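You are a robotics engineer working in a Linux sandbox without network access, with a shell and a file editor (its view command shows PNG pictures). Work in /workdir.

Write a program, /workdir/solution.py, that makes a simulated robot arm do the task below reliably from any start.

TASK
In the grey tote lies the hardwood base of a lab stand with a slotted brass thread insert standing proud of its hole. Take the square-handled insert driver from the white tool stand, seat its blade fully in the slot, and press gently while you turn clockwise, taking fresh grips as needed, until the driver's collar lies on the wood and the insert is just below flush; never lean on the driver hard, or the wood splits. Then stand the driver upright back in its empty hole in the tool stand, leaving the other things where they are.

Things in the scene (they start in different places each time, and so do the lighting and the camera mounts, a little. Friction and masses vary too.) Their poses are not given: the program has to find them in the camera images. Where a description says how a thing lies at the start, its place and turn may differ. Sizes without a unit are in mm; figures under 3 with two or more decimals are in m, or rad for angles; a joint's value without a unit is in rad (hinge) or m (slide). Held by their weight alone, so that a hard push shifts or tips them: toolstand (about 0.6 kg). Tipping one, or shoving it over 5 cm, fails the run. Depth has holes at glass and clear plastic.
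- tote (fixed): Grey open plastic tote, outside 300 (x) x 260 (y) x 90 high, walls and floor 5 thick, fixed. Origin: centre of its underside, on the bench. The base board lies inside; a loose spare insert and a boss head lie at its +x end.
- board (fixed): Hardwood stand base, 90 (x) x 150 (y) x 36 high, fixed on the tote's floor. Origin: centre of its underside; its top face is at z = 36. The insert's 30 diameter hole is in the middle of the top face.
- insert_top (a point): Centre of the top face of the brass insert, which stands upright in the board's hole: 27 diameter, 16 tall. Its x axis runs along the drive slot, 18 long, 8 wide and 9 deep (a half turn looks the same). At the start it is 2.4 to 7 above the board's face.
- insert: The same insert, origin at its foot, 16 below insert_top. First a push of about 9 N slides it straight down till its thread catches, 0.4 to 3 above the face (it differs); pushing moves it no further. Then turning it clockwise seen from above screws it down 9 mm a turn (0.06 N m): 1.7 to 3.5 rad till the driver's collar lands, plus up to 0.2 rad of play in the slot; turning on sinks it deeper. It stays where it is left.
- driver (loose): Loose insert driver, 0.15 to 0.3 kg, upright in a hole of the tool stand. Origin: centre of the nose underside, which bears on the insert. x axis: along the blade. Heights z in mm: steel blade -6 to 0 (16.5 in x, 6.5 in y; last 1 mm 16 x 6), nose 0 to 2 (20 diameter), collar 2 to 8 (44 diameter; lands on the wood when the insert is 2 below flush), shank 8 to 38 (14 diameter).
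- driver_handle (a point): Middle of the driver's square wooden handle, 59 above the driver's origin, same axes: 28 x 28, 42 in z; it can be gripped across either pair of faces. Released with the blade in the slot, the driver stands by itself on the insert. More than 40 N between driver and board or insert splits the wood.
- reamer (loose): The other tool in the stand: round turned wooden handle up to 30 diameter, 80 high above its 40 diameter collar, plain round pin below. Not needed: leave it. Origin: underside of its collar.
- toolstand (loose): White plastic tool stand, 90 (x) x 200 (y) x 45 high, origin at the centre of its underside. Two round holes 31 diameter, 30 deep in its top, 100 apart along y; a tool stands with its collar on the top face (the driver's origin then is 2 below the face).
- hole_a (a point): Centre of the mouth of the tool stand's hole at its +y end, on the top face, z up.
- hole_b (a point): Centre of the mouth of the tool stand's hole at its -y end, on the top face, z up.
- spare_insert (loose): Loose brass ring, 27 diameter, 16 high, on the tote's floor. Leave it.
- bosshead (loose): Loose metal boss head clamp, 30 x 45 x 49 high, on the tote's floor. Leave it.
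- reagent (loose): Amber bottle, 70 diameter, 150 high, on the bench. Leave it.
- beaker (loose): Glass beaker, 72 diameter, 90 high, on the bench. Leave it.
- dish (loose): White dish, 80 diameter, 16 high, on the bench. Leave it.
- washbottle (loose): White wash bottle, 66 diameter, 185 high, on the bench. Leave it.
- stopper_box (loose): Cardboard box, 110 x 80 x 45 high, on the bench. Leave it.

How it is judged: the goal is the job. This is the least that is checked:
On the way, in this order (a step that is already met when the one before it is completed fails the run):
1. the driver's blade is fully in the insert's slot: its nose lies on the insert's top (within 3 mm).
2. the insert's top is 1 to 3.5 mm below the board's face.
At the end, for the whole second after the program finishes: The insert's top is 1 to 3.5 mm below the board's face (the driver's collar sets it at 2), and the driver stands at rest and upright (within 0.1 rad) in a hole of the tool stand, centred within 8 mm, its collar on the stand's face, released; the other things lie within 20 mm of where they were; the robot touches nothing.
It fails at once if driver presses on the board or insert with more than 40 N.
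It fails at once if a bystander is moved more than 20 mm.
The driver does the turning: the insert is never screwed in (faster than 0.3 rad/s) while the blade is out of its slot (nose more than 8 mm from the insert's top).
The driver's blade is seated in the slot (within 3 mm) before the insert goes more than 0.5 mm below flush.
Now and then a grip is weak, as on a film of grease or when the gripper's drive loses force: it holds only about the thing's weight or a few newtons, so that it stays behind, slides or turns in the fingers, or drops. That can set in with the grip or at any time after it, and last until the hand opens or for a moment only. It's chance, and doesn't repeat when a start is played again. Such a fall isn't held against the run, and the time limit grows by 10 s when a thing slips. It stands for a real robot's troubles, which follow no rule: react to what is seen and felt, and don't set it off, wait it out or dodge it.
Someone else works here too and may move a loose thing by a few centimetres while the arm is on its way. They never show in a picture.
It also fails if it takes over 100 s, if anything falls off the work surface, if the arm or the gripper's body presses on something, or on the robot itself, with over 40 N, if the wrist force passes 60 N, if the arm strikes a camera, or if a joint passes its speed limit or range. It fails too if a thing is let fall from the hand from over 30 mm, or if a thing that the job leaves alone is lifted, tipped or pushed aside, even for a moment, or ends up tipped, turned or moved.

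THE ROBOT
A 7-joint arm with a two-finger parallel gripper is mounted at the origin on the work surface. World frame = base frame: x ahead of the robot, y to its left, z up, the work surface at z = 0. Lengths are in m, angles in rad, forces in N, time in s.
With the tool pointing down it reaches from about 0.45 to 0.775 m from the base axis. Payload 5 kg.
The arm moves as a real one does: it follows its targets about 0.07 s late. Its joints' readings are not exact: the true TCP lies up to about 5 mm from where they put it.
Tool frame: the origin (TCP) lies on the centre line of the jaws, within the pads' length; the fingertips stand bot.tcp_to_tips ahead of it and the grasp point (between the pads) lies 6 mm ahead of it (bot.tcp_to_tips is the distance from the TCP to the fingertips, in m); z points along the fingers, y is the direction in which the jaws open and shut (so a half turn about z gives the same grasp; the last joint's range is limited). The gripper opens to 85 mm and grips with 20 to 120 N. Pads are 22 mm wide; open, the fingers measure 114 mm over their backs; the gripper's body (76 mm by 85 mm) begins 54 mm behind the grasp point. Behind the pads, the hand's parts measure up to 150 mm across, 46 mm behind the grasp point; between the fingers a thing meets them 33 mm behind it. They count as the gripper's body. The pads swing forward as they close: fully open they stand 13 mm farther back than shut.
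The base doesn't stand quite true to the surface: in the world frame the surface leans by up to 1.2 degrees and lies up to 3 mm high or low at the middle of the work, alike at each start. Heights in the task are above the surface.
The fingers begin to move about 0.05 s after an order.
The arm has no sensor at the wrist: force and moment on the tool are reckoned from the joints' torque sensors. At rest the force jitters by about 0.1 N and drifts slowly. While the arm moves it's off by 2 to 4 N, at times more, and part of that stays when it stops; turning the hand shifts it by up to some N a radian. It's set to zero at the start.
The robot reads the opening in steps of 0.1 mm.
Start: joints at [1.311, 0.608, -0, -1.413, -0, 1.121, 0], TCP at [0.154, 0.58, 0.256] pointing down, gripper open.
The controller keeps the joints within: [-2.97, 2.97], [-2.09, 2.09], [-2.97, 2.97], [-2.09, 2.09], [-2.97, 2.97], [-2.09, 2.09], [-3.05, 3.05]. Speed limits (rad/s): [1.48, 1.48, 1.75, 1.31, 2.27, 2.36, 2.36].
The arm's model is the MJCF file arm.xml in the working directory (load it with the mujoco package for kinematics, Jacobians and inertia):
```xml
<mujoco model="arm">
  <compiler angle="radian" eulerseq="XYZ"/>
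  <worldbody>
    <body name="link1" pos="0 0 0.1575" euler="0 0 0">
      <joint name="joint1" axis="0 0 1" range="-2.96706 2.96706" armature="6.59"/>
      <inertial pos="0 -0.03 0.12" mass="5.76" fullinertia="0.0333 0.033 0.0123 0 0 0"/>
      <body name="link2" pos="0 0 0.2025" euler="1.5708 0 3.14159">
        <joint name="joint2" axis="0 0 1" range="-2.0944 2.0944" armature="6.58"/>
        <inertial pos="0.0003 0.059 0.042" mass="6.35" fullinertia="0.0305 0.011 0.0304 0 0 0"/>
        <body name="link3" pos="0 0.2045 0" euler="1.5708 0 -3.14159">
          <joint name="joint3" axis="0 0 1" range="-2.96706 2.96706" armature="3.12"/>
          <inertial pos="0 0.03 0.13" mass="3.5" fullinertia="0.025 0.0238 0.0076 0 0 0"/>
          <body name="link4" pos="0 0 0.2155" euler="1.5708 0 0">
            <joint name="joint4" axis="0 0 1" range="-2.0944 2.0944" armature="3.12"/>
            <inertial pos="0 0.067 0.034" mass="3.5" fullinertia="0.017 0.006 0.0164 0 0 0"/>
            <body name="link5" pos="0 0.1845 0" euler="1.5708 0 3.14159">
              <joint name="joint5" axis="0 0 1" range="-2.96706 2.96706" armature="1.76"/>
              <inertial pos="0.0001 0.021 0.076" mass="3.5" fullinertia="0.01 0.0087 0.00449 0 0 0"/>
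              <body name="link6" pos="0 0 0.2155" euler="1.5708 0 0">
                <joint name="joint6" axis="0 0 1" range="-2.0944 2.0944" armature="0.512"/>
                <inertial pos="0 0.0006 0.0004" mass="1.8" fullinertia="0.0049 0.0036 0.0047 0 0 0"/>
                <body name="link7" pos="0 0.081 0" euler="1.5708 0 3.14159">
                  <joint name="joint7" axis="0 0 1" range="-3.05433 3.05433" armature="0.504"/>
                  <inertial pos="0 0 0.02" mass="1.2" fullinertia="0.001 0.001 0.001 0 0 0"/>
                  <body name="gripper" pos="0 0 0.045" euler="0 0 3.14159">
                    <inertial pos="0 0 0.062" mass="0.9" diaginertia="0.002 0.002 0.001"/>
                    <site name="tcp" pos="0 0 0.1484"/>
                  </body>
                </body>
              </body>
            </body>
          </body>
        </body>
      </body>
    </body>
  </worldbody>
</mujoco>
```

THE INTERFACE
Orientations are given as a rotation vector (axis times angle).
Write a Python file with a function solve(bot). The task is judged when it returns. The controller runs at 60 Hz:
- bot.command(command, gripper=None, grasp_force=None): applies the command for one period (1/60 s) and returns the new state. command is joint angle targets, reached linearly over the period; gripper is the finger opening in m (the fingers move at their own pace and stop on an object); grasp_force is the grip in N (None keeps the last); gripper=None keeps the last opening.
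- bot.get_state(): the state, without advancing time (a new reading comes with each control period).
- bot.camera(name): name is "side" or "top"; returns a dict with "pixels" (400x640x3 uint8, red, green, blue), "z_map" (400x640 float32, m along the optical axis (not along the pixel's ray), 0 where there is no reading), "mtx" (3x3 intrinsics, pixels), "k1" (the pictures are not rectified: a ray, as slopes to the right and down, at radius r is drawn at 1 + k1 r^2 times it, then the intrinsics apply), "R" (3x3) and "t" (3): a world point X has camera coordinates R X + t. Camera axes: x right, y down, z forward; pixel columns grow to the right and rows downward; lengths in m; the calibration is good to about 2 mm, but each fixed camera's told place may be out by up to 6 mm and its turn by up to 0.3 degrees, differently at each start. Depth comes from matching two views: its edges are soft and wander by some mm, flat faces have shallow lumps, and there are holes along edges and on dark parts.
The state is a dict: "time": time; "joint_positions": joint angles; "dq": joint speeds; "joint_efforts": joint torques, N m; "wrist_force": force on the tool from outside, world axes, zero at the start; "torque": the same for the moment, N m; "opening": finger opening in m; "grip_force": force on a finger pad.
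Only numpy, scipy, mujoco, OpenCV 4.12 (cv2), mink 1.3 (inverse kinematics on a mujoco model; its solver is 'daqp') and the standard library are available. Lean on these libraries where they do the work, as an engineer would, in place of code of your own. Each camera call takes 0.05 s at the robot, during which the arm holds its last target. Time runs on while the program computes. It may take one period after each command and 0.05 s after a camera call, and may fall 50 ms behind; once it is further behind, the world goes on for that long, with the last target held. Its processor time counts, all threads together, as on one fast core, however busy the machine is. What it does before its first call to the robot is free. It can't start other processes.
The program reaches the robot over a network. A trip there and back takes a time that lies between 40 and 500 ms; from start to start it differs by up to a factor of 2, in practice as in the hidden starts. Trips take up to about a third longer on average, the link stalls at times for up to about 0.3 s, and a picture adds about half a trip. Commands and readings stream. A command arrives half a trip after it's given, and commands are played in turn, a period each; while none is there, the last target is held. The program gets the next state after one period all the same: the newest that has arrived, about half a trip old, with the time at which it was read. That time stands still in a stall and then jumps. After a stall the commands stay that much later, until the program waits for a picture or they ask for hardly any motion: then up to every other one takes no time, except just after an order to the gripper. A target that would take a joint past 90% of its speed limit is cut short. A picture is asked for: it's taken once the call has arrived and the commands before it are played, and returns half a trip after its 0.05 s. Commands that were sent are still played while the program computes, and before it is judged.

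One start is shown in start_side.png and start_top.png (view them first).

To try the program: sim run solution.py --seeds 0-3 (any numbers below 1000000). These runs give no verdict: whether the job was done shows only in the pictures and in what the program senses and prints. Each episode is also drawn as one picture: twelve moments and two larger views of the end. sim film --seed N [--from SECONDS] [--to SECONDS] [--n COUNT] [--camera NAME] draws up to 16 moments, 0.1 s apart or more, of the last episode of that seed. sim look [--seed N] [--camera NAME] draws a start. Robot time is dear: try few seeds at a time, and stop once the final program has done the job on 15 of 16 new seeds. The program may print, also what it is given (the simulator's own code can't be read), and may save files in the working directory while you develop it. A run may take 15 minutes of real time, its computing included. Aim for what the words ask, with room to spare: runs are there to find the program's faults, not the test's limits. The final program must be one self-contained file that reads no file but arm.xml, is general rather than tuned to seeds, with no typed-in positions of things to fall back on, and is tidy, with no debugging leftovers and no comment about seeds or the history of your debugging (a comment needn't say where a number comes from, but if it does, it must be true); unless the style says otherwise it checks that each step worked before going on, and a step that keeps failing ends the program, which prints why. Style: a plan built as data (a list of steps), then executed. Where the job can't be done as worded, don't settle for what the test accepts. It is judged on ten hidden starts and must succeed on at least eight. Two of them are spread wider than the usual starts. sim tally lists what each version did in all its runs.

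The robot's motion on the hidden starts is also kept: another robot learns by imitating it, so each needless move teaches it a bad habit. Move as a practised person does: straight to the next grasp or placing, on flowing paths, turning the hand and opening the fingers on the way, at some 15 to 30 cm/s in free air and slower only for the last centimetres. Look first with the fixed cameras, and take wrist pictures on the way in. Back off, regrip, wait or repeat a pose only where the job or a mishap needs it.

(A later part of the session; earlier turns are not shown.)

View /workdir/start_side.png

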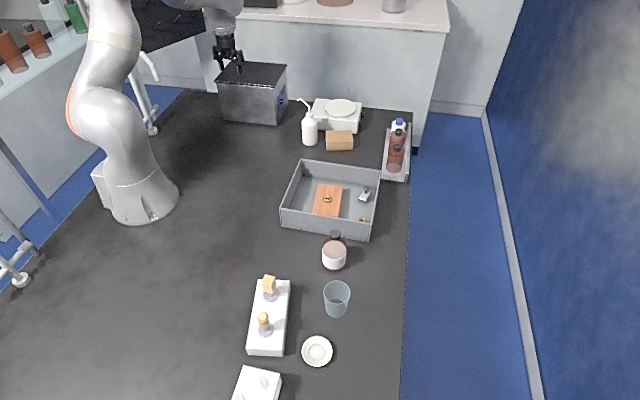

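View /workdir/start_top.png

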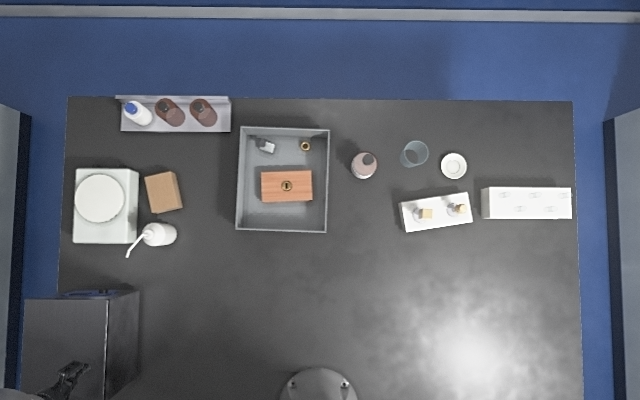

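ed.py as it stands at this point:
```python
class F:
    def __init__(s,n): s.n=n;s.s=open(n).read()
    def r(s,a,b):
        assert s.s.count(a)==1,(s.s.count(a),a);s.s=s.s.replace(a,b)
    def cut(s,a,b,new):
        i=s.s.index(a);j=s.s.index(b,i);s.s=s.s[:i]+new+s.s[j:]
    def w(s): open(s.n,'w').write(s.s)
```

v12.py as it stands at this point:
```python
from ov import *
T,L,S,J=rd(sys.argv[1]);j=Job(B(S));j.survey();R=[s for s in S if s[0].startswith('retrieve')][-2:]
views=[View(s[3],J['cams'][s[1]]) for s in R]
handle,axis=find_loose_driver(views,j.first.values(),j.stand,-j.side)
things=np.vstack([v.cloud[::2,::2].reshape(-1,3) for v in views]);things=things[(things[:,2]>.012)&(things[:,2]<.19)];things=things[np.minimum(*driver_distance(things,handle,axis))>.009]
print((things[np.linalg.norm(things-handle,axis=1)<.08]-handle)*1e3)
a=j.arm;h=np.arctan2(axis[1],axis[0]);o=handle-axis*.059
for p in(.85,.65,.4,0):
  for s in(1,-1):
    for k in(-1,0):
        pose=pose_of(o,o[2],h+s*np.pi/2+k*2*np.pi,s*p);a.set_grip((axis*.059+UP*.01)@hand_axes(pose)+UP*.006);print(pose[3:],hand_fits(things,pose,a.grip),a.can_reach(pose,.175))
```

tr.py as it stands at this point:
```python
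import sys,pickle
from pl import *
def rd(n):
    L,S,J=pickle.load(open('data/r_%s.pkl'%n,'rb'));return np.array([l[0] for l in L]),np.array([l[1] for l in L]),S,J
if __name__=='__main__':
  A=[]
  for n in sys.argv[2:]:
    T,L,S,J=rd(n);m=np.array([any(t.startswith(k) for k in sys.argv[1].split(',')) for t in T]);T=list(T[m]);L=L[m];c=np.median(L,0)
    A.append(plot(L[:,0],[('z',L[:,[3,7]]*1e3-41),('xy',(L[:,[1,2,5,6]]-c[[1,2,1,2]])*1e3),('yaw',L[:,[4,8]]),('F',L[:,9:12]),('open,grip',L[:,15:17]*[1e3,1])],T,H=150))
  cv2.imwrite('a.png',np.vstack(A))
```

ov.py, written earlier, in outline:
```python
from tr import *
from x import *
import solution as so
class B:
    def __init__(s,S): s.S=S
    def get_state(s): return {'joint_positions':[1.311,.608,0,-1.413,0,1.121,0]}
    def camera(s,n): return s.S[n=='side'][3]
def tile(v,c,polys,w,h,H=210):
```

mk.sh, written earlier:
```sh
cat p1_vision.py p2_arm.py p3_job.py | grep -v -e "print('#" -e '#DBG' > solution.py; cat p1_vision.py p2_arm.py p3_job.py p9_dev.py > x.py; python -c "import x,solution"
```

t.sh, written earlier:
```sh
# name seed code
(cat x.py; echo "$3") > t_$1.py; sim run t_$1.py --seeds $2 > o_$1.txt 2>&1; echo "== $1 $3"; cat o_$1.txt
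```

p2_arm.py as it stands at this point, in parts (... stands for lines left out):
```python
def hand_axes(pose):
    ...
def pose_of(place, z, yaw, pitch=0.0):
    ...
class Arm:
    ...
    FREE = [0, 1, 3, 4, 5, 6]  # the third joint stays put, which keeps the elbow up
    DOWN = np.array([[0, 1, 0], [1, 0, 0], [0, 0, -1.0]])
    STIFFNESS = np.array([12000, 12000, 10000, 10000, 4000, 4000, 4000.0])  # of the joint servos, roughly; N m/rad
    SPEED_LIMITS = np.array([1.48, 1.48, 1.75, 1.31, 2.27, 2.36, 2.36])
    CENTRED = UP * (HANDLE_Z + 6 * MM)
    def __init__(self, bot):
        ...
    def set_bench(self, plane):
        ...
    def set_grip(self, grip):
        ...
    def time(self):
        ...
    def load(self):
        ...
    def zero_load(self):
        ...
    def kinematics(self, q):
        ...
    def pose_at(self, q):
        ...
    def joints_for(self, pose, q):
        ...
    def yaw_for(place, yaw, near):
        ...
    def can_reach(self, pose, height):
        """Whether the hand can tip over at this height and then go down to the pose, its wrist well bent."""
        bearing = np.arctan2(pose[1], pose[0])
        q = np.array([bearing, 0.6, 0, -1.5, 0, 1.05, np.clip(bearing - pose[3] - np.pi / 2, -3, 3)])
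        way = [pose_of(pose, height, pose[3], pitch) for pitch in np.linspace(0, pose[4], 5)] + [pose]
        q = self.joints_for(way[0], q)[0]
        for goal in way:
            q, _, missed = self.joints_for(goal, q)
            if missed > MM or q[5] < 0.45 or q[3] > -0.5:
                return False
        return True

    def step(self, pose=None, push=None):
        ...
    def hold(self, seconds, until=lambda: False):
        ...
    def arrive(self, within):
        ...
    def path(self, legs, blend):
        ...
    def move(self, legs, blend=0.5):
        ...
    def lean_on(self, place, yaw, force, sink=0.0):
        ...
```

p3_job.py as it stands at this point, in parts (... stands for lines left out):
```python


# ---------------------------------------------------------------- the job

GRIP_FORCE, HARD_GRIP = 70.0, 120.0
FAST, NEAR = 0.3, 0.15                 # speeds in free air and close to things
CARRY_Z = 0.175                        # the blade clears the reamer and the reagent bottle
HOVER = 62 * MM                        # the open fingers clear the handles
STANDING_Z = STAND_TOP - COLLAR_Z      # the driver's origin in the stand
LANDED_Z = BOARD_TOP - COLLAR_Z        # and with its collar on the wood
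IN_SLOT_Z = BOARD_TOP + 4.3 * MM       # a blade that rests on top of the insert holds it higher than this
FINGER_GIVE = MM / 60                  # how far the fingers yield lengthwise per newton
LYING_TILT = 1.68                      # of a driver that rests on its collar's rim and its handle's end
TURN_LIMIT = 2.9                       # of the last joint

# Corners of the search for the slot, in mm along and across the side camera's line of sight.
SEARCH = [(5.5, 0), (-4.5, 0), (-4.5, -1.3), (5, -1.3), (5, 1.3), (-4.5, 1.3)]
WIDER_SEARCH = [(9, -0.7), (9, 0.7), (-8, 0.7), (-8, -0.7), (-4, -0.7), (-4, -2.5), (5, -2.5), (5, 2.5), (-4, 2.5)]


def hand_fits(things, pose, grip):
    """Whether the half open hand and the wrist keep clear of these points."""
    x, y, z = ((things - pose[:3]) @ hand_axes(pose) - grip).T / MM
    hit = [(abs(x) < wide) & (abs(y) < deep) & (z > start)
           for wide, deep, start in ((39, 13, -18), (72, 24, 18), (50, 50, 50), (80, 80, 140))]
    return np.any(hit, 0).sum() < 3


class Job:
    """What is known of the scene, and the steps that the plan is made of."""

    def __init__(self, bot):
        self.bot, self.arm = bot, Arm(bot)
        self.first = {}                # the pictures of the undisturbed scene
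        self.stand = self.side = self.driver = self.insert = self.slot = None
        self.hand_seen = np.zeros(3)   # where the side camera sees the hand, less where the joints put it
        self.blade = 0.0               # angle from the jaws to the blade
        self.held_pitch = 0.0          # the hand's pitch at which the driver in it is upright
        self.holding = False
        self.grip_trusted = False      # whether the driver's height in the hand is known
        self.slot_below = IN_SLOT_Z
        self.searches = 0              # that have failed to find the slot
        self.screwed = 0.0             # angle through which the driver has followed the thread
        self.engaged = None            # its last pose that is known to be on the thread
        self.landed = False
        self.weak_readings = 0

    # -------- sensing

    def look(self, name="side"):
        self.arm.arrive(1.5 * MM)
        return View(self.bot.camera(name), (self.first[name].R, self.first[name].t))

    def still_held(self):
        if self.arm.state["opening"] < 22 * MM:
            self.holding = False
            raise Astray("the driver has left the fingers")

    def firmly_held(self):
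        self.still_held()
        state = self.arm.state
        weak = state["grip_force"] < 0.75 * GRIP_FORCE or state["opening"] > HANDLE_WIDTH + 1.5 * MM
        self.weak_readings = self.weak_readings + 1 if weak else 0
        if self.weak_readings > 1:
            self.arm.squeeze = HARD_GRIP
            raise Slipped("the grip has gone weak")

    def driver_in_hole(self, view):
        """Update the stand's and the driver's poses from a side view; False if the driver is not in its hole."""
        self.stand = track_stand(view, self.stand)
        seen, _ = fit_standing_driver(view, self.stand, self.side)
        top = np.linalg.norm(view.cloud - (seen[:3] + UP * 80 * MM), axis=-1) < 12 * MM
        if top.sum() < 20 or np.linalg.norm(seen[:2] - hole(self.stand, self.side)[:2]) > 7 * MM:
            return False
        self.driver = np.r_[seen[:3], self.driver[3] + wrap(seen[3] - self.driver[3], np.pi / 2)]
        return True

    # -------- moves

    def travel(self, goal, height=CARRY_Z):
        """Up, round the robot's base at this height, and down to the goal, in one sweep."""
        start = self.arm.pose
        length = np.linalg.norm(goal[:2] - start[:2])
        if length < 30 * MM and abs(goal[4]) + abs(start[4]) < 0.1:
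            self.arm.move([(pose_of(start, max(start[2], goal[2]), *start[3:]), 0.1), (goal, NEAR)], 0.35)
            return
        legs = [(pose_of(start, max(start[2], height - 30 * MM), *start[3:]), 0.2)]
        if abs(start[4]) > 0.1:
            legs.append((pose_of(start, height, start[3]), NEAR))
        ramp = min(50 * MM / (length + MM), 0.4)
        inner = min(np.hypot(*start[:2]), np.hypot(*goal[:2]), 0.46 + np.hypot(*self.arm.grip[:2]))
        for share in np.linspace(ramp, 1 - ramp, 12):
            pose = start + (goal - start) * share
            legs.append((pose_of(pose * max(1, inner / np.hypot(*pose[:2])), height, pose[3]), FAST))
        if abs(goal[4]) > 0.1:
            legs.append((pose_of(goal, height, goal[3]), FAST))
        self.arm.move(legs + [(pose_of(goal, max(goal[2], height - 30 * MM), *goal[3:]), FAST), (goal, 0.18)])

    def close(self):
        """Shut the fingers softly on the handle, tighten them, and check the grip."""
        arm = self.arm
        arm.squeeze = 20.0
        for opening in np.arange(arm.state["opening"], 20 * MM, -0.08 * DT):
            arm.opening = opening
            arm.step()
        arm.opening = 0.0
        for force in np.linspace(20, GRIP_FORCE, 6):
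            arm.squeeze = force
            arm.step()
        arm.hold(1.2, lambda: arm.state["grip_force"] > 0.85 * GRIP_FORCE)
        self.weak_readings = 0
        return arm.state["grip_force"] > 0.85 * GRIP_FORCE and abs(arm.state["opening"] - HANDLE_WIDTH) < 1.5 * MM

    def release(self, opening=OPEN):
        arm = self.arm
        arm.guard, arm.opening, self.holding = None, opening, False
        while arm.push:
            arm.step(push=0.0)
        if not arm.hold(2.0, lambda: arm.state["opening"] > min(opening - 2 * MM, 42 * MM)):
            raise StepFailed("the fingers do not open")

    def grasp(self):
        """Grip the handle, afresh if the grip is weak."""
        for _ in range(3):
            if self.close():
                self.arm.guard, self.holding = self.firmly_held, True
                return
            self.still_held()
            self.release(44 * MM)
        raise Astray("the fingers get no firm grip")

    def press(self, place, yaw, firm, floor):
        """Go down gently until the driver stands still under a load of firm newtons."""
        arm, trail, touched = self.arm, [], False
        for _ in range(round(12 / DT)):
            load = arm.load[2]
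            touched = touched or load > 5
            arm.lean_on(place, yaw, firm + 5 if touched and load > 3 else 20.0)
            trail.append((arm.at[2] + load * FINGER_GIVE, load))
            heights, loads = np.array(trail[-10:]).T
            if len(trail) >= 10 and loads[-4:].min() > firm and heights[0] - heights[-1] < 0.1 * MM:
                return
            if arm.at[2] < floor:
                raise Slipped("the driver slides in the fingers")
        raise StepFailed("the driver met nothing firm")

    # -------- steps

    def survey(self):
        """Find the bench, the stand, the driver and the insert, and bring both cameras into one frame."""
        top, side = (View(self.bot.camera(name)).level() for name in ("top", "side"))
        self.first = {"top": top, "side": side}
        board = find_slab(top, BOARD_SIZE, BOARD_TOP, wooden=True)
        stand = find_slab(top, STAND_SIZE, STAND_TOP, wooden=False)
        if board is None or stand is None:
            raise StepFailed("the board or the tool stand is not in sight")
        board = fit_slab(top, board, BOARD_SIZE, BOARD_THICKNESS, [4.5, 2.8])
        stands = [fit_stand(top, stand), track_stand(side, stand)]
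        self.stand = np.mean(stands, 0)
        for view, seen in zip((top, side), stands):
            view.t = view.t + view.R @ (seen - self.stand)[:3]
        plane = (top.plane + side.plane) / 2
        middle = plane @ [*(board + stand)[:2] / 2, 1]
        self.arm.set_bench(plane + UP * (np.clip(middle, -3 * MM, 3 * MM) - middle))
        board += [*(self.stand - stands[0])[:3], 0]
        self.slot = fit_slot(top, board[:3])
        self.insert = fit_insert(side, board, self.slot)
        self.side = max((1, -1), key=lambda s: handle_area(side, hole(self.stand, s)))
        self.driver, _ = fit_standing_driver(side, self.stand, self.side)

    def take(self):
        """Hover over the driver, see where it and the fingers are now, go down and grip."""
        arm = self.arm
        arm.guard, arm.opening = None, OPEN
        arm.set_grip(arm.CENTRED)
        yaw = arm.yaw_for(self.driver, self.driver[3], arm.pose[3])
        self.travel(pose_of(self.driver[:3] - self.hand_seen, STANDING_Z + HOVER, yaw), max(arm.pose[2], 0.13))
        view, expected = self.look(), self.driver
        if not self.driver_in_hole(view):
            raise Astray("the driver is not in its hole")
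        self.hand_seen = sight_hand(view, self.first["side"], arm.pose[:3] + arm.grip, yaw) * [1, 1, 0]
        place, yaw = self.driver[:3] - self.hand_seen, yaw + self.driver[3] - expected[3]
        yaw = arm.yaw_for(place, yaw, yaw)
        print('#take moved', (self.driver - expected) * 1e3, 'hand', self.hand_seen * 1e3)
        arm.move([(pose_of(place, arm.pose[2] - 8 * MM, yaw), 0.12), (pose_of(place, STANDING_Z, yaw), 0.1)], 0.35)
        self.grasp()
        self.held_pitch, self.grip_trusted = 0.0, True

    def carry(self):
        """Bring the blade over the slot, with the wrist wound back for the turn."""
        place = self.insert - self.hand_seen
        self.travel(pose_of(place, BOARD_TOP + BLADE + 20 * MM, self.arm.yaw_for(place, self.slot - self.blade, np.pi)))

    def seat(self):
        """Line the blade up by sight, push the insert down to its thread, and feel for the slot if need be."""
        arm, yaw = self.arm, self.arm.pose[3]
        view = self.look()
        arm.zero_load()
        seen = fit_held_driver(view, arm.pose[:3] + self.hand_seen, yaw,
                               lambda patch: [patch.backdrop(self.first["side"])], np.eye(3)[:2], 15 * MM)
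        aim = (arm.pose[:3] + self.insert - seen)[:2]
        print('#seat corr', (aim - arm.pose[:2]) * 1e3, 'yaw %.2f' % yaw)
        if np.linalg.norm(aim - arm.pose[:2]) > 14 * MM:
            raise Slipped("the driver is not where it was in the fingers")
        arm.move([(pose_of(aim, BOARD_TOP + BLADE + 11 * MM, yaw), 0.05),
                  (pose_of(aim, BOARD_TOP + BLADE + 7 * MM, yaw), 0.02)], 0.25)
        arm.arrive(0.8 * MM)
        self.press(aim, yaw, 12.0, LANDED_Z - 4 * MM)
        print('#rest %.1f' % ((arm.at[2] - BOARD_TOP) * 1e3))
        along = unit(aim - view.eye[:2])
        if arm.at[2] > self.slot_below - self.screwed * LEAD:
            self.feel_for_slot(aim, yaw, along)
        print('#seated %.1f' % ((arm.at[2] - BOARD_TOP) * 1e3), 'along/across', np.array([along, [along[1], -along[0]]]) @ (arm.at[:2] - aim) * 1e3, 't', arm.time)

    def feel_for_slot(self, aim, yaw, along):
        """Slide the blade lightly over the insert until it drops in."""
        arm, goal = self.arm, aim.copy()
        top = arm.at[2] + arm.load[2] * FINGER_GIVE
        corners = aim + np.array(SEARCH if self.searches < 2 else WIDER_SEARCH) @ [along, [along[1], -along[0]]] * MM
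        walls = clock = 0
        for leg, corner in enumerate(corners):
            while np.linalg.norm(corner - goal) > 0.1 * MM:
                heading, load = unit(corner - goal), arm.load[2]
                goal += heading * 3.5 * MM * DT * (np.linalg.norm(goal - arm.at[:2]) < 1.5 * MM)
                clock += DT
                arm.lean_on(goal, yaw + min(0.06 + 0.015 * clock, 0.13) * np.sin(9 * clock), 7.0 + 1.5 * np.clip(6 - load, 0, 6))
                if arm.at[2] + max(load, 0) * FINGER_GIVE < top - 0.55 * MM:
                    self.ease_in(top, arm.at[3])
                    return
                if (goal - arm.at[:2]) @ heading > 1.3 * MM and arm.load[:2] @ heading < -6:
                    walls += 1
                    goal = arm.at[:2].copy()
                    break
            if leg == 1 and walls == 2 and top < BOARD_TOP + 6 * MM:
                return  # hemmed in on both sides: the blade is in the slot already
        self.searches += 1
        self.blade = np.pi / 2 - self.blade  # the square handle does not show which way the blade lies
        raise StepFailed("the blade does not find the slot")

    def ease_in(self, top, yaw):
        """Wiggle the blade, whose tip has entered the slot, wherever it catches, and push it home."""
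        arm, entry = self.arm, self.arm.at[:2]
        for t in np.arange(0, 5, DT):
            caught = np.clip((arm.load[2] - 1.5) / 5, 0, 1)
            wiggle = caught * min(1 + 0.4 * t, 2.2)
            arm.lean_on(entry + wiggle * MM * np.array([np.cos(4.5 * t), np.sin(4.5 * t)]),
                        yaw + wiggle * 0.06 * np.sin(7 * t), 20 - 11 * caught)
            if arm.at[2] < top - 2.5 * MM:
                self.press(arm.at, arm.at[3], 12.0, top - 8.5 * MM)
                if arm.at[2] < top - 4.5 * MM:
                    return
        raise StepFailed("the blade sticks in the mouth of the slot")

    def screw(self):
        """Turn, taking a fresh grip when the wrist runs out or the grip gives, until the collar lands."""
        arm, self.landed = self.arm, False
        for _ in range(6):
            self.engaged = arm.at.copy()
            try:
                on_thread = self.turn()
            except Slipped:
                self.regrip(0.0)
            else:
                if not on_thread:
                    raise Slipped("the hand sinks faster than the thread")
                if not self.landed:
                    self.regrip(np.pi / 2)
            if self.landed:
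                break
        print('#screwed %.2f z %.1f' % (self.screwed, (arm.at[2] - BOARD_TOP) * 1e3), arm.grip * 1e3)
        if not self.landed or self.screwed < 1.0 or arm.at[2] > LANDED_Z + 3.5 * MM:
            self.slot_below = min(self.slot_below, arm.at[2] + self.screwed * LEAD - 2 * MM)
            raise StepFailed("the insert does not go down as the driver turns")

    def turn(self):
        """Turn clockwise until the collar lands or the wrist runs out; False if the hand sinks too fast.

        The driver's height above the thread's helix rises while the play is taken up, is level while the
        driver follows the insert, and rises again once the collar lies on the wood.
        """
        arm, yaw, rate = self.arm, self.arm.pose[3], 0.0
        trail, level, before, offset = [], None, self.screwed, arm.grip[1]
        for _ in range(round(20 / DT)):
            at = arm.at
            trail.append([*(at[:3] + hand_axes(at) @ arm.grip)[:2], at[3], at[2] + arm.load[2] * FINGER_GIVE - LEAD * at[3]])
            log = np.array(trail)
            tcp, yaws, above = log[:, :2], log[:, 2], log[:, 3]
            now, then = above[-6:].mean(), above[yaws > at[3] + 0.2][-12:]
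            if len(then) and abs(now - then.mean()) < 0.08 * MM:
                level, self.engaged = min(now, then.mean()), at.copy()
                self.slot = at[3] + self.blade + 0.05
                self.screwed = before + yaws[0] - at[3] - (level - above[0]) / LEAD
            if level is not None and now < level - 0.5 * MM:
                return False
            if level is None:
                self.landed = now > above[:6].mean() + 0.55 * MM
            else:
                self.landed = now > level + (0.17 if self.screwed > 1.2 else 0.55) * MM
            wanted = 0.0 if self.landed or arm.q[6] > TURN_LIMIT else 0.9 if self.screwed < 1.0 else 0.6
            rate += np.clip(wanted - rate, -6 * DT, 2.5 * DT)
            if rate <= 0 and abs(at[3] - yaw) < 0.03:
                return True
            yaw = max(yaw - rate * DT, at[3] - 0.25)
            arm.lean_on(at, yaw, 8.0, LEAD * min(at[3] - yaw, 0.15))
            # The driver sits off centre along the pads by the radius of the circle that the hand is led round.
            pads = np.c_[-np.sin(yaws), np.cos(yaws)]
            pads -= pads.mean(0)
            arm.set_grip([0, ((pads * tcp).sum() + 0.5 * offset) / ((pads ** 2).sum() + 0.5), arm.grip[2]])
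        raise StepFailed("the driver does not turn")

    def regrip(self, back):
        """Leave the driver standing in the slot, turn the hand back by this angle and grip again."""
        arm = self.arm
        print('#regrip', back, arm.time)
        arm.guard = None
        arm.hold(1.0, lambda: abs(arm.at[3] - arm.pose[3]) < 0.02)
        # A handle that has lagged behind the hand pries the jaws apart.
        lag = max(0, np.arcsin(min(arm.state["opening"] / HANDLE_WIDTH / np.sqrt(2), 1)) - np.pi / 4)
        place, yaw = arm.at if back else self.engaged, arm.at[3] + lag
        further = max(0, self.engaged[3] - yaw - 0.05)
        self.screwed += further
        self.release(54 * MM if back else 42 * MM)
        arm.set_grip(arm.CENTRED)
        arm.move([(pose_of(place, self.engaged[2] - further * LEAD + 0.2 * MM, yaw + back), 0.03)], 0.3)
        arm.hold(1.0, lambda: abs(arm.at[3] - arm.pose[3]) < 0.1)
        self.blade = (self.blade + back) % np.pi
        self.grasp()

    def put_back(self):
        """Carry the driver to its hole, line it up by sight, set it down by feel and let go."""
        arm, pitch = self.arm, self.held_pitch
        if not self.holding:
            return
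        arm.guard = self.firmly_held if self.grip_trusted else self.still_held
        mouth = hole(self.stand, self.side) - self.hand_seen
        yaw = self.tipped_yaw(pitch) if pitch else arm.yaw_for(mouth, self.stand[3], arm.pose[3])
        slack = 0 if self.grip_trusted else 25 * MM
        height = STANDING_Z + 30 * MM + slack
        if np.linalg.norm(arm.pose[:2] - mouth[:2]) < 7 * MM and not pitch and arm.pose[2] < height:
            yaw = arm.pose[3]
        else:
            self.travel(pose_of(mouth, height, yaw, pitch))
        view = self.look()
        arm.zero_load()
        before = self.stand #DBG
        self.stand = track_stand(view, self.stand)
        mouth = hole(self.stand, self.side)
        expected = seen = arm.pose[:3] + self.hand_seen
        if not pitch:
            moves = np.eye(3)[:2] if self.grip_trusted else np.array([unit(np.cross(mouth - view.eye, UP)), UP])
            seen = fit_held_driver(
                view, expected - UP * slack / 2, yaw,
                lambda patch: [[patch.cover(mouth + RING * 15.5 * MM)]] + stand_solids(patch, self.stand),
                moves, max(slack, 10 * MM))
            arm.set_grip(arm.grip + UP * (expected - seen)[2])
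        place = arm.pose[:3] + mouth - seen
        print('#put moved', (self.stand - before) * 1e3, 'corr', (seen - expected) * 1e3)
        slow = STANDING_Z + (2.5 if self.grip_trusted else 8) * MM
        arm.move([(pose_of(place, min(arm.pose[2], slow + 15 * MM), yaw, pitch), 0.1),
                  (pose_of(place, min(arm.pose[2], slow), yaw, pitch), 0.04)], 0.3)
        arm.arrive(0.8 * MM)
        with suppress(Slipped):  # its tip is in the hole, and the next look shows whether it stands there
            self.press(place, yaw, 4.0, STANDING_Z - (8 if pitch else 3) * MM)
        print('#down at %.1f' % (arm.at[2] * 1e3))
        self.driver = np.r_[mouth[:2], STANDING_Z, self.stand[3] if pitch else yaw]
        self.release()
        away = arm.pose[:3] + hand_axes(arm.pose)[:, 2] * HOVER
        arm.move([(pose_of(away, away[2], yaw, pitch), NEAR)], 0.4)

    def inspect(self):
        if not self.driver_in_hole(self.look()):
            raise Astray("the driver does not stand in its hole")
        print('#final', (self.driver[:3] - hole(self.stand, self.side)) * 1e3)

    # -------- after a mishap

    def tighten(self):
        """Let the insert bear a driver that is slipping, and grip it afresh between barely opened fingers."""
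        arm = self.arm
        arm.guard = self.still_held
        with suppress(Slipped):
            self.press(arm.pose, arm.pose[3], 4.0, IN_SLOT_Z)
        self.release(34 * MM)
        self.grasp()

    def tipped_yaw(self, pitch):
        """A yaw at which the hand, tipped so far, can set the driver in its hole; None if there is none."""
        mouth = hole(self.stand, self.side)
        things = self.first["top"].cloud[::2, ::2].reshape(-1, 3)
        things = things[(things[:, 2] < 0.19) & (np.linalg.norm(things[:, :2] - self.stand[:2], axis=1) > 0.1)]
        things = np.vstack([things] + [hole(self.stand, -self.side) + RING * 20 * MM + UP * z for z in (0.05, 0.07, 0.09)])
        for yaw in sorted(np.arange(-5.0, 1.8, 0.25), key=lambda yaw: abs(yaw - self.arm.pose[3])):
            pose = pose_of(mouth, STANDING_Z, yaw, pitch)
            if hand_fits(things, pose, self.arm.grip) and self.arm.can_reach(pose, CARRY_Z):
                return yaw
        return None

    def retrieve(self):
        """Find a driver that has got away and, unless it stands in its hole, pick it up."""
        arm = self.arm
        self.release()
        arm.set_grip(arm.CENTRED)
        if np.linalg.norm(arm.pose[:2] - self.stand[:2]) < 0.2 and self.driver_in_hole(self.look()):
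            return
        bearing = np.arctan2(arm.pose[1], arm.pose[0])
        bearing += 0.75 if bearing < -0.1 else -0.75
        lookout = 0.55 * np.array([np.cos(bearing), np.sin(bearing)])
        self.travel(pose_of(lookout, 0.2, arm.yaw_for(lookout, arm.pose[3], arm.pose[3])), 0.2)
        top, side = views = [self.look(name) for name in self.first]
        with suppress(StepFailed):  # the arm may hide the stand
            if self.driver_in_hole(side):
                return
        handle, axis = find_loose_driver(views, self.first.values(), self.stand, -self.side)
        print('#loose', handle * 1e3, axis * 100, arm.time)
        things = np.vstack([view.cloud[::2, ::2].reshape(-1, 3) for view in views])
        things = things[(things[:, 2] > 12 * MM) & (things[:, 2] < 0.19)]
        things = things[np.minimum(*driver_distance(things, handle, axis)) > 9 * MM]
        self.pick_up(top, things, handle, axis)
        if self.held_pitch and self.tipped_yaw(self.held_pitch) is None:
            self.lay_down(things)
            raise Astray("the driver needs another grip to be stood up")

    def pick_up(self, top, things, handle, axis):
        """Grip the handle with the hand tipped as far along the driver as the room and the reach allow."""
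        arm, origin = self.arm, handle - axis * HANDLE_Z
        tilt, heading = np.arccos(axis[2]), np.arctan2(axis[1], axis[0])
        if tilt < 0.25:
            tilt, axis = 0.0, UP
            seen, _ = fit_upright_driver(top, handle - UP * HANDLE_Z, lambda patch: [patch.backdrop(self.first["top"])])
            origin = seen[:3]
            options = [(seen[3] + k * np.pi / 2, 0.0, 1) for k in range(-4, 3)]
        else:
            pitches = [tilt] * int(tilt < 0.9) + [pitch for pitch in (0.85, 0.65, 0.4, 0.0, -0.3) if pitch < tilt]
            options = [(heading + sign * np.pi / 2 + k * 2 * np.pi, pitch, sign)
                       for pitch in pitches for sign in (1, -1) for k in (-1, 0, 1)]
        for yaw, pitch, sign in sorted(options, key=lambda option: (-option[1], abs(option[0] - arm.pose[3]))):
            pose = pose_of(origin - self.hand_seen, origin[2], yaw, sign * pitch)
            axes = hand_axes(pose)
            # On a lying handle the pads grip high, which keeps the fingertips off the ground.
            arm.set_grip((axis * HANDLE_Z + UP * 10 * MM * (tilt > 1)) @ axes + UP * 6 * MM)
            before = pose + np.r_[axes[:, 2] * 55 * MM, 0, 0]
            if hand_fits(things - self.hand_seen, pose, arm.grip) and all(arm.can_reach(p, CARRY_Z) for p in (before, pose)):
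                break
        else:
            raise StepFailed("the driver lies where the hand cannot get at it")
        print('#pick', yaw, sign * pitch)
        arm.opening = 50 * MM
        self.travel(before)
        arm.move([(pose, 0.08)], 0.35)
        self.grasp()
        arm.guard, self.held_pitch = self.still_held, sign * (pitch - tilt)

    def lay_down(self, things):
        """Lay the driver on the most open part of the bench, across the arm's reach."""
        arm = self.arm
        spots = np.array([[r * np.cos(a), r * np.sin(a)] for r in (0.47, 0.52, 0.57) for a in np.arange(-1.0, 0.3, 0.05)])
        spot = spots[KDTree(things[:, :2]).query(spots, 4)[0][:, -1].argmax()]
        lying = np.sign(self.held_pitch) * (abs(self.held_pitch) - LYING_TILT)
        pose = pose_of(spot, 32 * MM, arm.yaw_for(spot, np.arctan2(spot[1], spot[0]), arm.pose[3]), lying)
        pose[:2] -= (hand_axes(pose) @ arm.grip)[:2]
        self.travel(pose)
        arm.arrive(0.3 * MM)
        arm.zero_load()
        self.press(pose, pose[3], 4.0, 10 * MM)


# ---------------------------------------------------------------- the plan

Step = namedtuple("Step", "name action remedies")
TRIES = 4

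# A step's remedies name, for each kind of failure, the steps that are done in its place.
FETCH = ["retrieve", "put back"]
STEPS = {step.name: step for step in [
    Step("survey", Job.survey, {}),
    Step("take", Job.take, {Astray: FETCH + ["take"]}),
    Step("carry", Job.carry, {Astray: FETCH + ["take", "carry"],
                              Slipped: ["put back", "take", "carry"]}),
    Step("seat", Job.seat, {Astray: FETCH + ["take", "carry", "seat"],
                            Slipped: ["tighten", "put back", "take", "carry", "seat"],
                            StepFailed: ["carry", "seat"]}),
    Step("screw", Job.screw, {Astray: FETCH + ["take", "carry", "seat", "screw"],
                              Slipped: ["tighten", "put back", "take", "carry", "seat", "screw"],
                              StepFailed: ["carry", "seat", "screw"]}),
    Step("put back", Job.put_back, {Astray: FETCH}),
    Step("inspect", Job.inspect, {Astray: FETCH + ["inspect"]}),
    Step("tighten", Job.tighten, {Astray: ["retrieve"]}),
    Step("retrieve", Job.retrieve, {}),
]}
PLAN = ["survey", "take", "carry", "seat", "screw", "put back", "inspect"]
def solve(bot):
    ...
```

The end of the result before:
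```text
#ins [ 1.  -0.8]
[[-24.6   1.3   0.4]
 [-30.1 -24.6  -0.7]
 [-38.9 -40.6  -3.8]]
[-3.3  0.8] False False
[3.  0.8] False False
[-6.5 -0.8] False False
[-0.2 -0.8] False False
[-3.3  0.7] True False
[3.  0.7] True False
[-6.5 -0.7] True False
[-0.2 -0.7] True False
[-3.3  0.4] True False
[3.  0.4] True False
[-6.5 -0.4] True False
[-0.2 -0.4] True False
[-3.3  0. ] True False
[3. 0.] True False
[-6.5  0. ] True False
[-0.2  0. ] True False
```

```bash
cd /workdir; export OMP_NUM_THREADS=1 OPENBLAS_NUM_THREADS=1; python - <<'E'
from ed import F
a=F('p2_arm.py')
a.r('''        q = self.joints_for(way[0], q)[0]
        for goal in way:
            q, _, missed = self.joints_for(goal, q)
            if missed > MM or q[5] < 0.45''','''        for goal in way:
            q, _, missed = self.joints_for(goal, self.joints_for(goal, q)[0])
            if missed > MM or q[5] < 0.3''')
a.w()
j=F('p3_job.py')
j.r("> 12 * MM) & (things","> 14 * MM) & (things");j.r("handle, axis)) > 9 * MM]","handle, axis)) > 12 * MM]")
j.r("further * LEAD + 0.2 * MM","further * LEAD")
j.cut("        bearing = np.arctan2(arm.pose[1]","        top, side = views",'''        if arm.pose[2] < LOOKOUT_Z - MM:
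            bearing = np.arctan2(arm.pose[1], arm.pose[0])
            bearing += 0.75 if bearing < -0.1 else -0.75
            lookout = 0.55 * np.array([np.cos(bearing), np.sin(bearing)])
            self.travel(pose_of(lookout, LOOKOUT_Z, arm.yaw_for(lookout, arm.pose[3], arm.pose[3])), LOOKOUT_Z)
''')
j.r("HOVER = 62","LOOKOUT_Z = 0.21                       # where the hand waits while a lost driver is looked for\nHOVER = 62")
j.w()
E
sh mk.sh; python v12.py 19199832 | tail -16
```

```text
[-3.3  0.8] False True
[3.  0.8] False False
[-6.5 -0.8] False False
[-0.2 -0.8] False True
[-3.3  0.7] True True
[3.  0.7] True False
[-6.5 -0.7] True False
[-0.2 -0.7] True True
[-3.3  0.4] True True
[3.  0.4] True False
[-6.5 -0.4] True False
[-0.2 -0.4] True True
[-3.3  0. ] True True
[3. 0.] True False
[-6.5  0. ] True False
[-0.2  0. ] True True
```

```bash
cd /workdir; export OMP_NUM_THREADS=1 OPENBLAS_NUM_THREADS=1; sh t.sh c 5 "EV=[['drop','carry',1.3]]"; sh t.sh d 14 "EV=[['drop','put_back',0.05]]"; sh t.sh e 15 "EV=[['drop','put_back',0.6]]"
```

```text
== c EV=[['drop','carry',1.3]]
seed 5: ran (100.23 s, 1.39 s of it while the program computed)
  peaks (forces smoothed over 0.04 s; joint_speed as a share of its limit): {'wrist_N': 19.06, 'joint_speed': 0.62}
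  printed:
    #ins [ 1.  -0.8]
    #take moved [-0.2  0.1  0.   7.8] hand [-4.7  0.5  0. ]
    !! drop carry/travel 8.125 [ 573.4 -141.   175. ]
    8.6 s, carry: the grip has gone weak
    8.9 s, put back: the driver has left the fingers
    #loose [579.   31.5  16.7] [-18.9  98.   -5.8] 11.4917
    #pick 0.19066529992532888 0.3
    17.4 s, retrieve: the driver has left the fingers
    #loose [578.4  29.2  16.4] [-21.1  97.4  -8.5] 20.9333
    #pick 0.21301463983693703 0.3
    26.9 s, retrieve: the driver has left the fingers
    #loose [577.8  29.1  16. ] [-19.5  97.3 -12.3] 30.525
    #pick 0.1980548838940881 0.3
    42.1 s, retrieve: the driver needs another grip to be stood up
    #loose [508.6 -74.7  16.5] [12.8 98.8 -9. ] 45.8167
    #pick -0.12874992066928614 -0.65
    #put moved [0.2 0.6 0.  1.5] corr [0. 0. 0.]
    #down at 44.6
    #take moved [ -1.9  -0.4   0.  206.4] hand [-4.6  0.5  0. ]
    #seat corr [1.  4.4] yaw -0.32
    #rest 6.5
    82.6 s, seat: the blade does not find the slot
    #seat corr [0.4 4.6] yaw 1.25
    #rest 0.6
    #seated 0.6 along/across [-0.   0.2] t 87.9667
    #screwed 2.44 z -2.8 [ 0.   0.5 65. ]
    #put moved [-0.1  0.1  0.  -2.3] corr [-0.1  0.8  0. ]
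    #down at 43.3
    #final [-0.1  0.7 -2. ]
    Done: the collar landed on the wood, and the driver stands in its hole.
    data/r_19590836.pkl
seed 5 drawn, picture: /workdir/pics/film_34_5.png
1 run
== d EV=[['drop','put_back',0.05]]
seed 14: ran (27.69 s, 0.38 s of it while the program computed)
  peaks (forces smoothed over 0.04 s; joint_speed as a share of its limit): {'wrist_N': 18.73, 'joint_speed': 0.6}
  printed:
    #ins [-0.6 -0.9]
    #take moved [ -0.1  -0.3   0.  -42.8] hand [-8.5  0.9  0. ]
    #seat corr [-2.8  4.3] yaw 0.72
    #rest 2.6
    #seated 2.6 along/across [-0.2 -0.1] t 12.7
    #screwed 2.91 z -1.4 [ 0.   1.6 65. ]
    !! drop put_back/travel 18.1167 [701.8  72.9  39.7]
    18.6 s, put back: the grip has gone weak
    #put moved [-0.1 -0.1  0.   0.6] corr [  3.1   2.8 -24. ]
    #down at 43.0
    #final [ 1.  -0.9 -2. ]
    Done: the collar landed on the wood, and the driver stands in its hole.
    data/r_19627505.pkl
seed 14 drawn, picture: /workdir/pics/film_35_14.png
1 run
== e EV=[['drop','put_back',0.6]]
seed 15: ran (39.18 s, 0.6 s of it while the program computed)
  peaks (forces smoothed over 0.04 s; joint_speed as a share of its limit): {'wrist_N': 18.12, 'joint_speed': 0.53}
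  printed:
    #ins [-1.4  1.2]
    #take moved [ -0.4   0.    0.  -38.4] hand [-9.8  1.6  0. ]
    #seat corr [-5.7  0.8] yaw 0.03
    #rest 7.0
    #seated 0.9 along/across [ 3.8 -0.2] t 16.45
    #screwed 2.73 z -2.9 [ 0.   3.9 65. ]
    !! drop put_back/travel 21.75 [559.9 248.7 109.7]
    22.2 s, put back: the grip has gone weak
    22.6 s, put back: the driver has left the fingers
    #loose [552.3 251.1  95.2] [19.6  0.5 98.1] 25.1583
    #pick -2.8330476575501202 0.0
    #put moved [ 0.  -0.4  0.  -2.4] corr [5.1 2.5 3.7]
    #down at 44.6
    #final [ 0.6  3.9 -2. ]
    Done: the collar landed on the wood, and the driver stands in its hole.
    data/r_19675955.pkl
seed 15 drawn, picture: /workdir/pics/film_36_15.png
1 run
```

```bash
cd /workdir; export OMP_NUM_THREADS=1 OPENBLAS_NUM_THREADS=1; python tr.py retrieve 19590836; sim film --seed 5 --from 15 --to 60 --n 16
```

View /workdir/a.png

```text
picture: /workdir/pics/part_1_5.png
```

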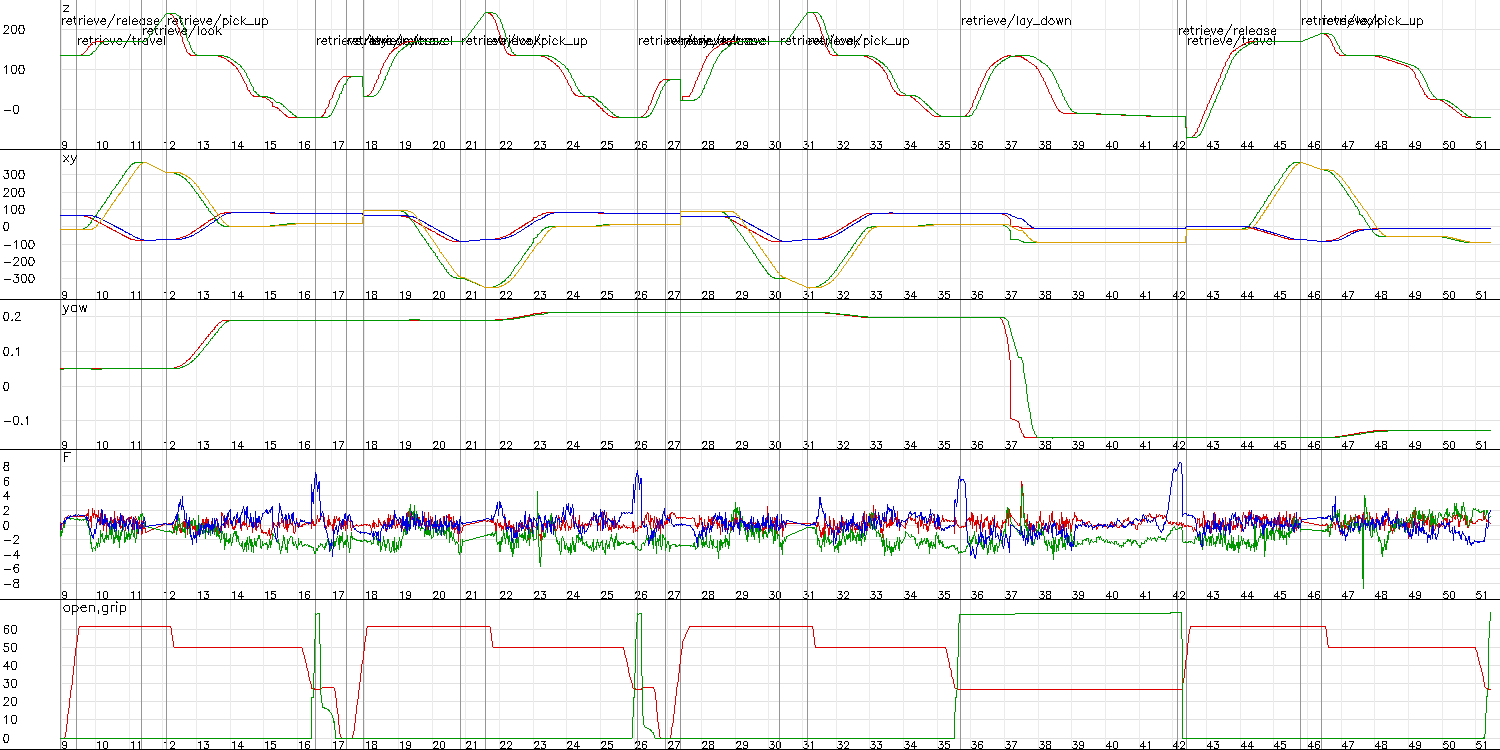

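```bash
cd /workdir; export OMP_NUM_THREADS=1 OPENBLAS_NUM_THREADS=1; python - <<'E'
from ed import F
j=F('p3_job.py')
j.cut("SEARCH = [","\n\n\n",'''LINE = [(5.5, 0), (-4.5, 0)]
BESIDE = [(-4.5, -1.3), (5, -1.3), (5, 1.3), (-4.5, 1.3)]
WIDE = [(9, -0.7), (9, 0.7), (-8, 0.7), (-8, -0.7), (-4, -0.7), (-4, -2.5), (5, -2.5), (5, 2.5), (-4, 2.5)]''')
j.r("Corners of the search for","Corners of the searches for")
j.r("SEARCH if self.searches < 2 else WIDER_SEARCH","self.searches[0] if self.searches else WIDE")
j.r("        self.searches += 1\n","        del self.searches[:1]\n")
j.r("        self.searches = 0              # that have failed to find the slot\n","        self.searches = [LINE + BESIDE] * 2\n")
j.r('''        arm.guard, self.held_pitch = self.still_held, sign * (pitch - tilt)
''','''        arm.guard, self.held_pitch = self.still_held, sign * (pitch - tilt)
        self.searches = [LINE, LINE, BESIDE, BESIDE]  # the blade may now lie either way
''')
j.r("BLADE + 7 * MM","BLADE + 5.5 * MM")
j.r("        self.landed = False\n        self.weak","        self.landed = False\n        self.felt_home = False         # whether it went down into its hole as far as it came out\n        self.weak")
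j.r("        self.driver = np.r_[mouth","        self.felt_home = self.grip_trusted and abs(arm.at[2] - STANDING_Z) < 1.2 * MM\n        self.driver = np.r_[mouth")
j.r('''    def inspect(self):
''','''    def inspect(self):
        """See that the driver stands in its hole, with its nose clear of the rim."""
''')
j.r('''        print('#final''','''        if not self.felt_home and np.linalg.norm(self.driver[:2] - hole(self.stand, self.side)[:2]) > 4.5 * MM:
            raise StepFailed("the driver's nose may rest on the rim of its hole")
        print('#final''')
j.r('''{Astray: FETCH + ["inspect"]}''','''{Astray: FETCH + ["inspect"],
                                  StepFailed: ["take", "put back", "inspect"]}''')
j.r('''abs(at[3] - yaw) < 0.03:
''','''abs(at[3] - yaw) < 0.03:
                print('#depth %.2f' % (2 + (now - (level or above[0])) * 1e3))
''')
j.r("TRIES = 4","TRIES = 5")
j.w()
E
sh mk.sh; cat > v13.py <<'E'
from ov import *
import glob
rng=np.random.default_rng(0)
for f in sorted(glob.glob('data/r_*'))[2:]:
    T,L,S,J=rd(f[7:-4]);o=[]
    for s in S:
        if s[0][:4] in('take','put_','insp'):
            v=View(s[3],J['cams']['side']);e=np.array([track_stand(v,J['stand']+[*rng.uniform(-.05,.05,2),0,rng.uniform(-.3,.3)])-J['stand'] for _ in range(3)])
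            o.append(abs(e[:,:2]).max()*1e3)
            if s[0][:4]!='put_':
                d,_=fit_standing_driver(v,J['stand'],J['side']);o.append(-(np.linalg.norm(v.cloud-d[:3]-UP*.08,axis=-1)<.012).sum())
    print(f,np.array(o))
E
python v13.py; sim run x.py --seeds 20-27 | grep -v drawn | tee out.txt
```

```text
data/r_17185966.pkl [  2.  -41.    0.1   0.4 -39. ]
data/r_17188639.pkl [  0.2 -52.    0.1   0.  -59. ]
data/r_17189381.pkl [  0.3 -41.    0.3   0.3 -44. ]
data/r_17192424.pkl [  0.1 -51.    0.1   0.1 -51. ]
data/r_17868976.pkl [  0.2 -49.    0.3   0.2 -50. ]
data/r_17869950.pkl [  0.2 -42.    0.3   0.1 -43. ]
data/r_17903923.pkl [  0.1 -54.    0.2   0.  -52. ]
data/r_17914398.pkl [  0.2 -43.    0.3   0.2 -41. ]
data/r_17920394.pkl [  0.1 -50. ]
data/r_17939338.pkl [  0.7 -32.    0.4   0.5 -34. ]
data/r_17951331.pkl [  0.1 -57.    0.1   0.1 -61. ]
data/r_17981699.pkl [  0.3 -36.    0.3 -29. ]
data/r_18900154.pkl [  0.4 -32.    0.4   0.2 -28. ]
data/r_18901665.pkl [  0.2 -45.    0.2   0.2 -45. ]
data/r_18906239.pkl [  0.1 -51.    0.2   0.1 -49. ]
data/r_18908952.pkl [  0.2 -57.    0.1   0.1 -54. ]
data/r_19092529.pkl [  0.3 -33.    0.3   0.3 -31. ]
data/r_19156015.pkl [  0.2 -42.    0.3   0.2 -37.    0.2   0.2 -40.    0.1   0.4 -42. ]
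data/r_19199832.pkl [  0.2 -53. ]
data/r_19590836.pkl [  0.2 -51.    0.6   0.1 -53.    0.4   0.1 -52. ]
data/r_19627505.pkl [  0.1 -48.    0.1   0.  -48. ]
data/r_19675955.pkl [  0.5 -48.    0.5   0.4 -53. ]
seed 20: ran (28.27 s, 0.26 s of it while the program computed)
  peaks (forces smoothed over 0.04 s; joint_speed as a share of its limit): {'wrist_N': 19.55, 'joint_speed': 0.6}
  printed:
    #ins [ 0.6 -2.1]
    #take moved [  0.2  -0.2   0.  -16.7] hand [-2.3 -1.6  0. ]
    #seat corr [3.1 0.8] yaw 0.03
    #rest 8.4
    #seated 2.6 along/across [ 1.9 -0.1] t 16.3
    #depth 2.37
    #screwed 2.29 z -0.6 [ 0.  -1.5 65. ]
    #put moved [-0.1 -0.1  0.  -0.5] corr [0.5 5.2 0. ]
    #down at 43.2
    #final [-1. -4. -2.]
    Done: the collar landed on the wood, and the driver stands in its hole.
    data/r_19863939.pkl
seed 21: ran (24.02 s, 0.24 s of it while the program computed)
  peaks (forces smoothed over 0.04 s; joint_speed as a share of its limit): {'wrist_N': 19.68, 'joint_speed': 0.55}
  printed:
    #ins [-0.9  0.6]
    #take moved [-0.2  0.2  0.  -1.4] hand [-2.9  3.9  0. ]
    #seat corr [0.3 3.8] yaw -0.17
    #rest 1.2
    #seated 1.2 along/across [ 0.1 -0.3] t 12.35
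    #depth 2.29
    #screwed 2.62 z -2.4 [ 0.  2. 65.]
    #put moved [0.  0.  0.  0.2] corr [-0.3  0.7  0. ]
    #down at 43.3
    #final [-0.1  1.1 -2. ]
    Done: the collar landed on the wood, and the driver stands in its hole.
    data/r_19860118.pkl
seed 22: ran (26.57 s, 0.27 s of it while the program computed)
  peaks (forces smoothed over 0.04 s; joint_speed as a share of its limit): {'wrist_N': 18.25, 'joint_speed': 0.58}
  printed:
    #ins [ 0.8 -1.9]
    #take moved [ 0.1  0.2  0.  15.4] hand [-4.4  1.8  0. ]
    #seat corr [2.7 1.2] yaw -0.69
    #rest 4.6
    #seated -1.0 along/across [ 2.5 -0.2] t 16.6333
    #depth 2.42
    #screwed 1.58 z -3.1 [ 0. -1. 65.]
    #put moved [ 0.1 -0.6  0.   0.7] corr [ 0.1 -0.6  0. ]
    #down at 43.4
    #final [-1.6 -0.  -2. ]
    Done: the collar landed on the wood, and the driver stands in its hole.
    data/r_19861094.pkl
seed 23: ran (31.83 s, 0.44 s of it while the program computed)
  peaks (forces smoothed over 0.04 s; joint_speed as a share of its limit): {'wrist_N': 17.36, 'joint_speed': 0.59}
  printed:
    #ins [-0.2 -1.2]
    #take moved [ 0.5 -1.3  0.  -3.8] hand [-9.8 -0.3  0. ]
    6.8 s, carry: the grip has gone weak
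    #put moved [ 0.1 -0.   0.   1.8] corr [  1.    0.7 -10.4]
    #down at 40.0
    #take moved [  0.5  -0.9   0.  -63. ] hand [-8.9 -0.   0. ]
    #seat corr [-0.4  2.4] yaw -0.83
    #rest 6.4
    #seated 1.3 along/across [ 1.1 -0.4] t 21.075
    #depth 2.36
    #screwed 2.06 z -1.5 [ 0.  -1.8 65. ]
    #put moved [ 0.4 -0.1  0.   0.1] corr [-1.   0.1  0. ]
    #down at 43.4
    #final [ 1.7 -2.3 -2. ]
    Done: the collar landed on the wood, and the driver stands in its hole.
    data/r_19875000.pkl
seed 24: ran (27.59 s, 0.3 s of it while the program computed)
  peaks (forces smoothed over 0.04 s; joint_speed as a share of its limit): {'wrist_N': 15.85, 'joint_speed': 0.53}
  printed:
    #ins [-0.1  0.5]
    #take moved [ 0.  -0.1  0.  -2.8] hand [-5.  2.  0.]
    #seat corr [0.8 4.3] yaw 0.29
    #rest 1.9
    #seated 1.9 along/across [ 0. -0.] t 14.5167
    #depth 2.35
    #screwed 3.00 z -2.3 [ 0.   1.3 65. ]
    #put moved [ 0.1  0.2  0.  -0.3] corr [0.1 1.  0. ]
    #down at 43.3
    #final [-0.9  0.4 -2. ]
    Done: the collar landed on the wood, and the driver stands in its hole.
    data/r_19898093.pkl
seed 25: ran (34.88 s, 0.41 s of it while the program computed)
  peaks (forces smoothed over 0.04 s; joint_speed as a share of its limit): {'wrist_N': 16.82, 'joint_speed': 0.57}
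  printed:
    #ins [-1.1 -0.5]
    #take moved [ 0.2 -0.1  0.  -7. ] hand [-3.5  3.   0. ]
    7.7 s, carry: the grip has gone weak
    #put moved [ 0.2  0.   0.  -2.3] corr [4.8 3.8 7.4]
    #down at 39.9
    #take moved [ -5.1  -0.5   0.  -41.7] hand [-3.3  3.1  0. ]
    #seat corr [-0.5  1.5] yaw -0.51
    #rest 0.5
    #seated 0.5 along/across [0.2 0.2] t 24.075
    #depth 2.38
    #screwed 1.79 z -2.0 [ 0.   0.9 65. ]
    #put moved [-0.  -0.   0.  -0.4] corr [2.1 4.7 0. ]
    #down at 43.3
    #final [-3.  -2.9 -2. ]
    Done: the collar landed on the wood, and the driver stands in its hole.
    data/r_19919046.pkl
seed 26: ran (24.12 s, 0.31 s of it while the program computed)
  peaks (forces smoothed over 0.04 s; joint_speed as a share of its limit): {'wrist_N': 15.99, 'joint_speed': 0.52}
  printed:
    #ins [-0.2  0.3]
    #take moved [  0.2   0.5   0.  -14. ] hand [-5.5 -0.9  0. ]
    #seat corr [2.6 3.6] yaw 0.30
    #rest 1.8
    #seated 1.8 along/across [ 0.2 -0.1] t 12.5917
    #depth 2.33
    #screwed 2.86 z -2.2 [ 0.   3.6 65. ]
    #put moved [ 0.1 -0.   0.   5.1] corr [-3.2  3.7  0. ]
    #down at 43.3
    #final [ 1.5 -1.4 -2. ]
    Done: the collar landed on the wood, and the driver stands in its hole.
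    data/r_19900211.pkl
seed 27: ran (23.12 s, 0.23 s of it while the program computed)
  peaks (forces smoothed over 0.04 s; joint_speed as a share of its limit): {'wrist_N': 18.08, 'joint_speed': 0.5}
  printed:
    #ins [-0.6 -2. ]
    #take moved [-0.  -0.1  0.  -2.6] hand [-3.2  1.5  0. ]
    #seat corr [-1.   4.5] yaw -0.79
    #rest 7.2
    #seated 1.9 along/across [-0.2 -0.7] t 12.475
    #depth 2.37
    #screwed 1.99 z -0.8 [ 0.  -0.7 65. ]
    #put moved [ 0.   0.   0.  -0.2] corr [-0.1 -0.1  0. ]
    #down at 43.2
    #final [ 0.3 -1.3 -2. ]
    Done: the collar landed on the wood, and the driver stands in its hole.
    data/r_19907938.pkl
8 run
```

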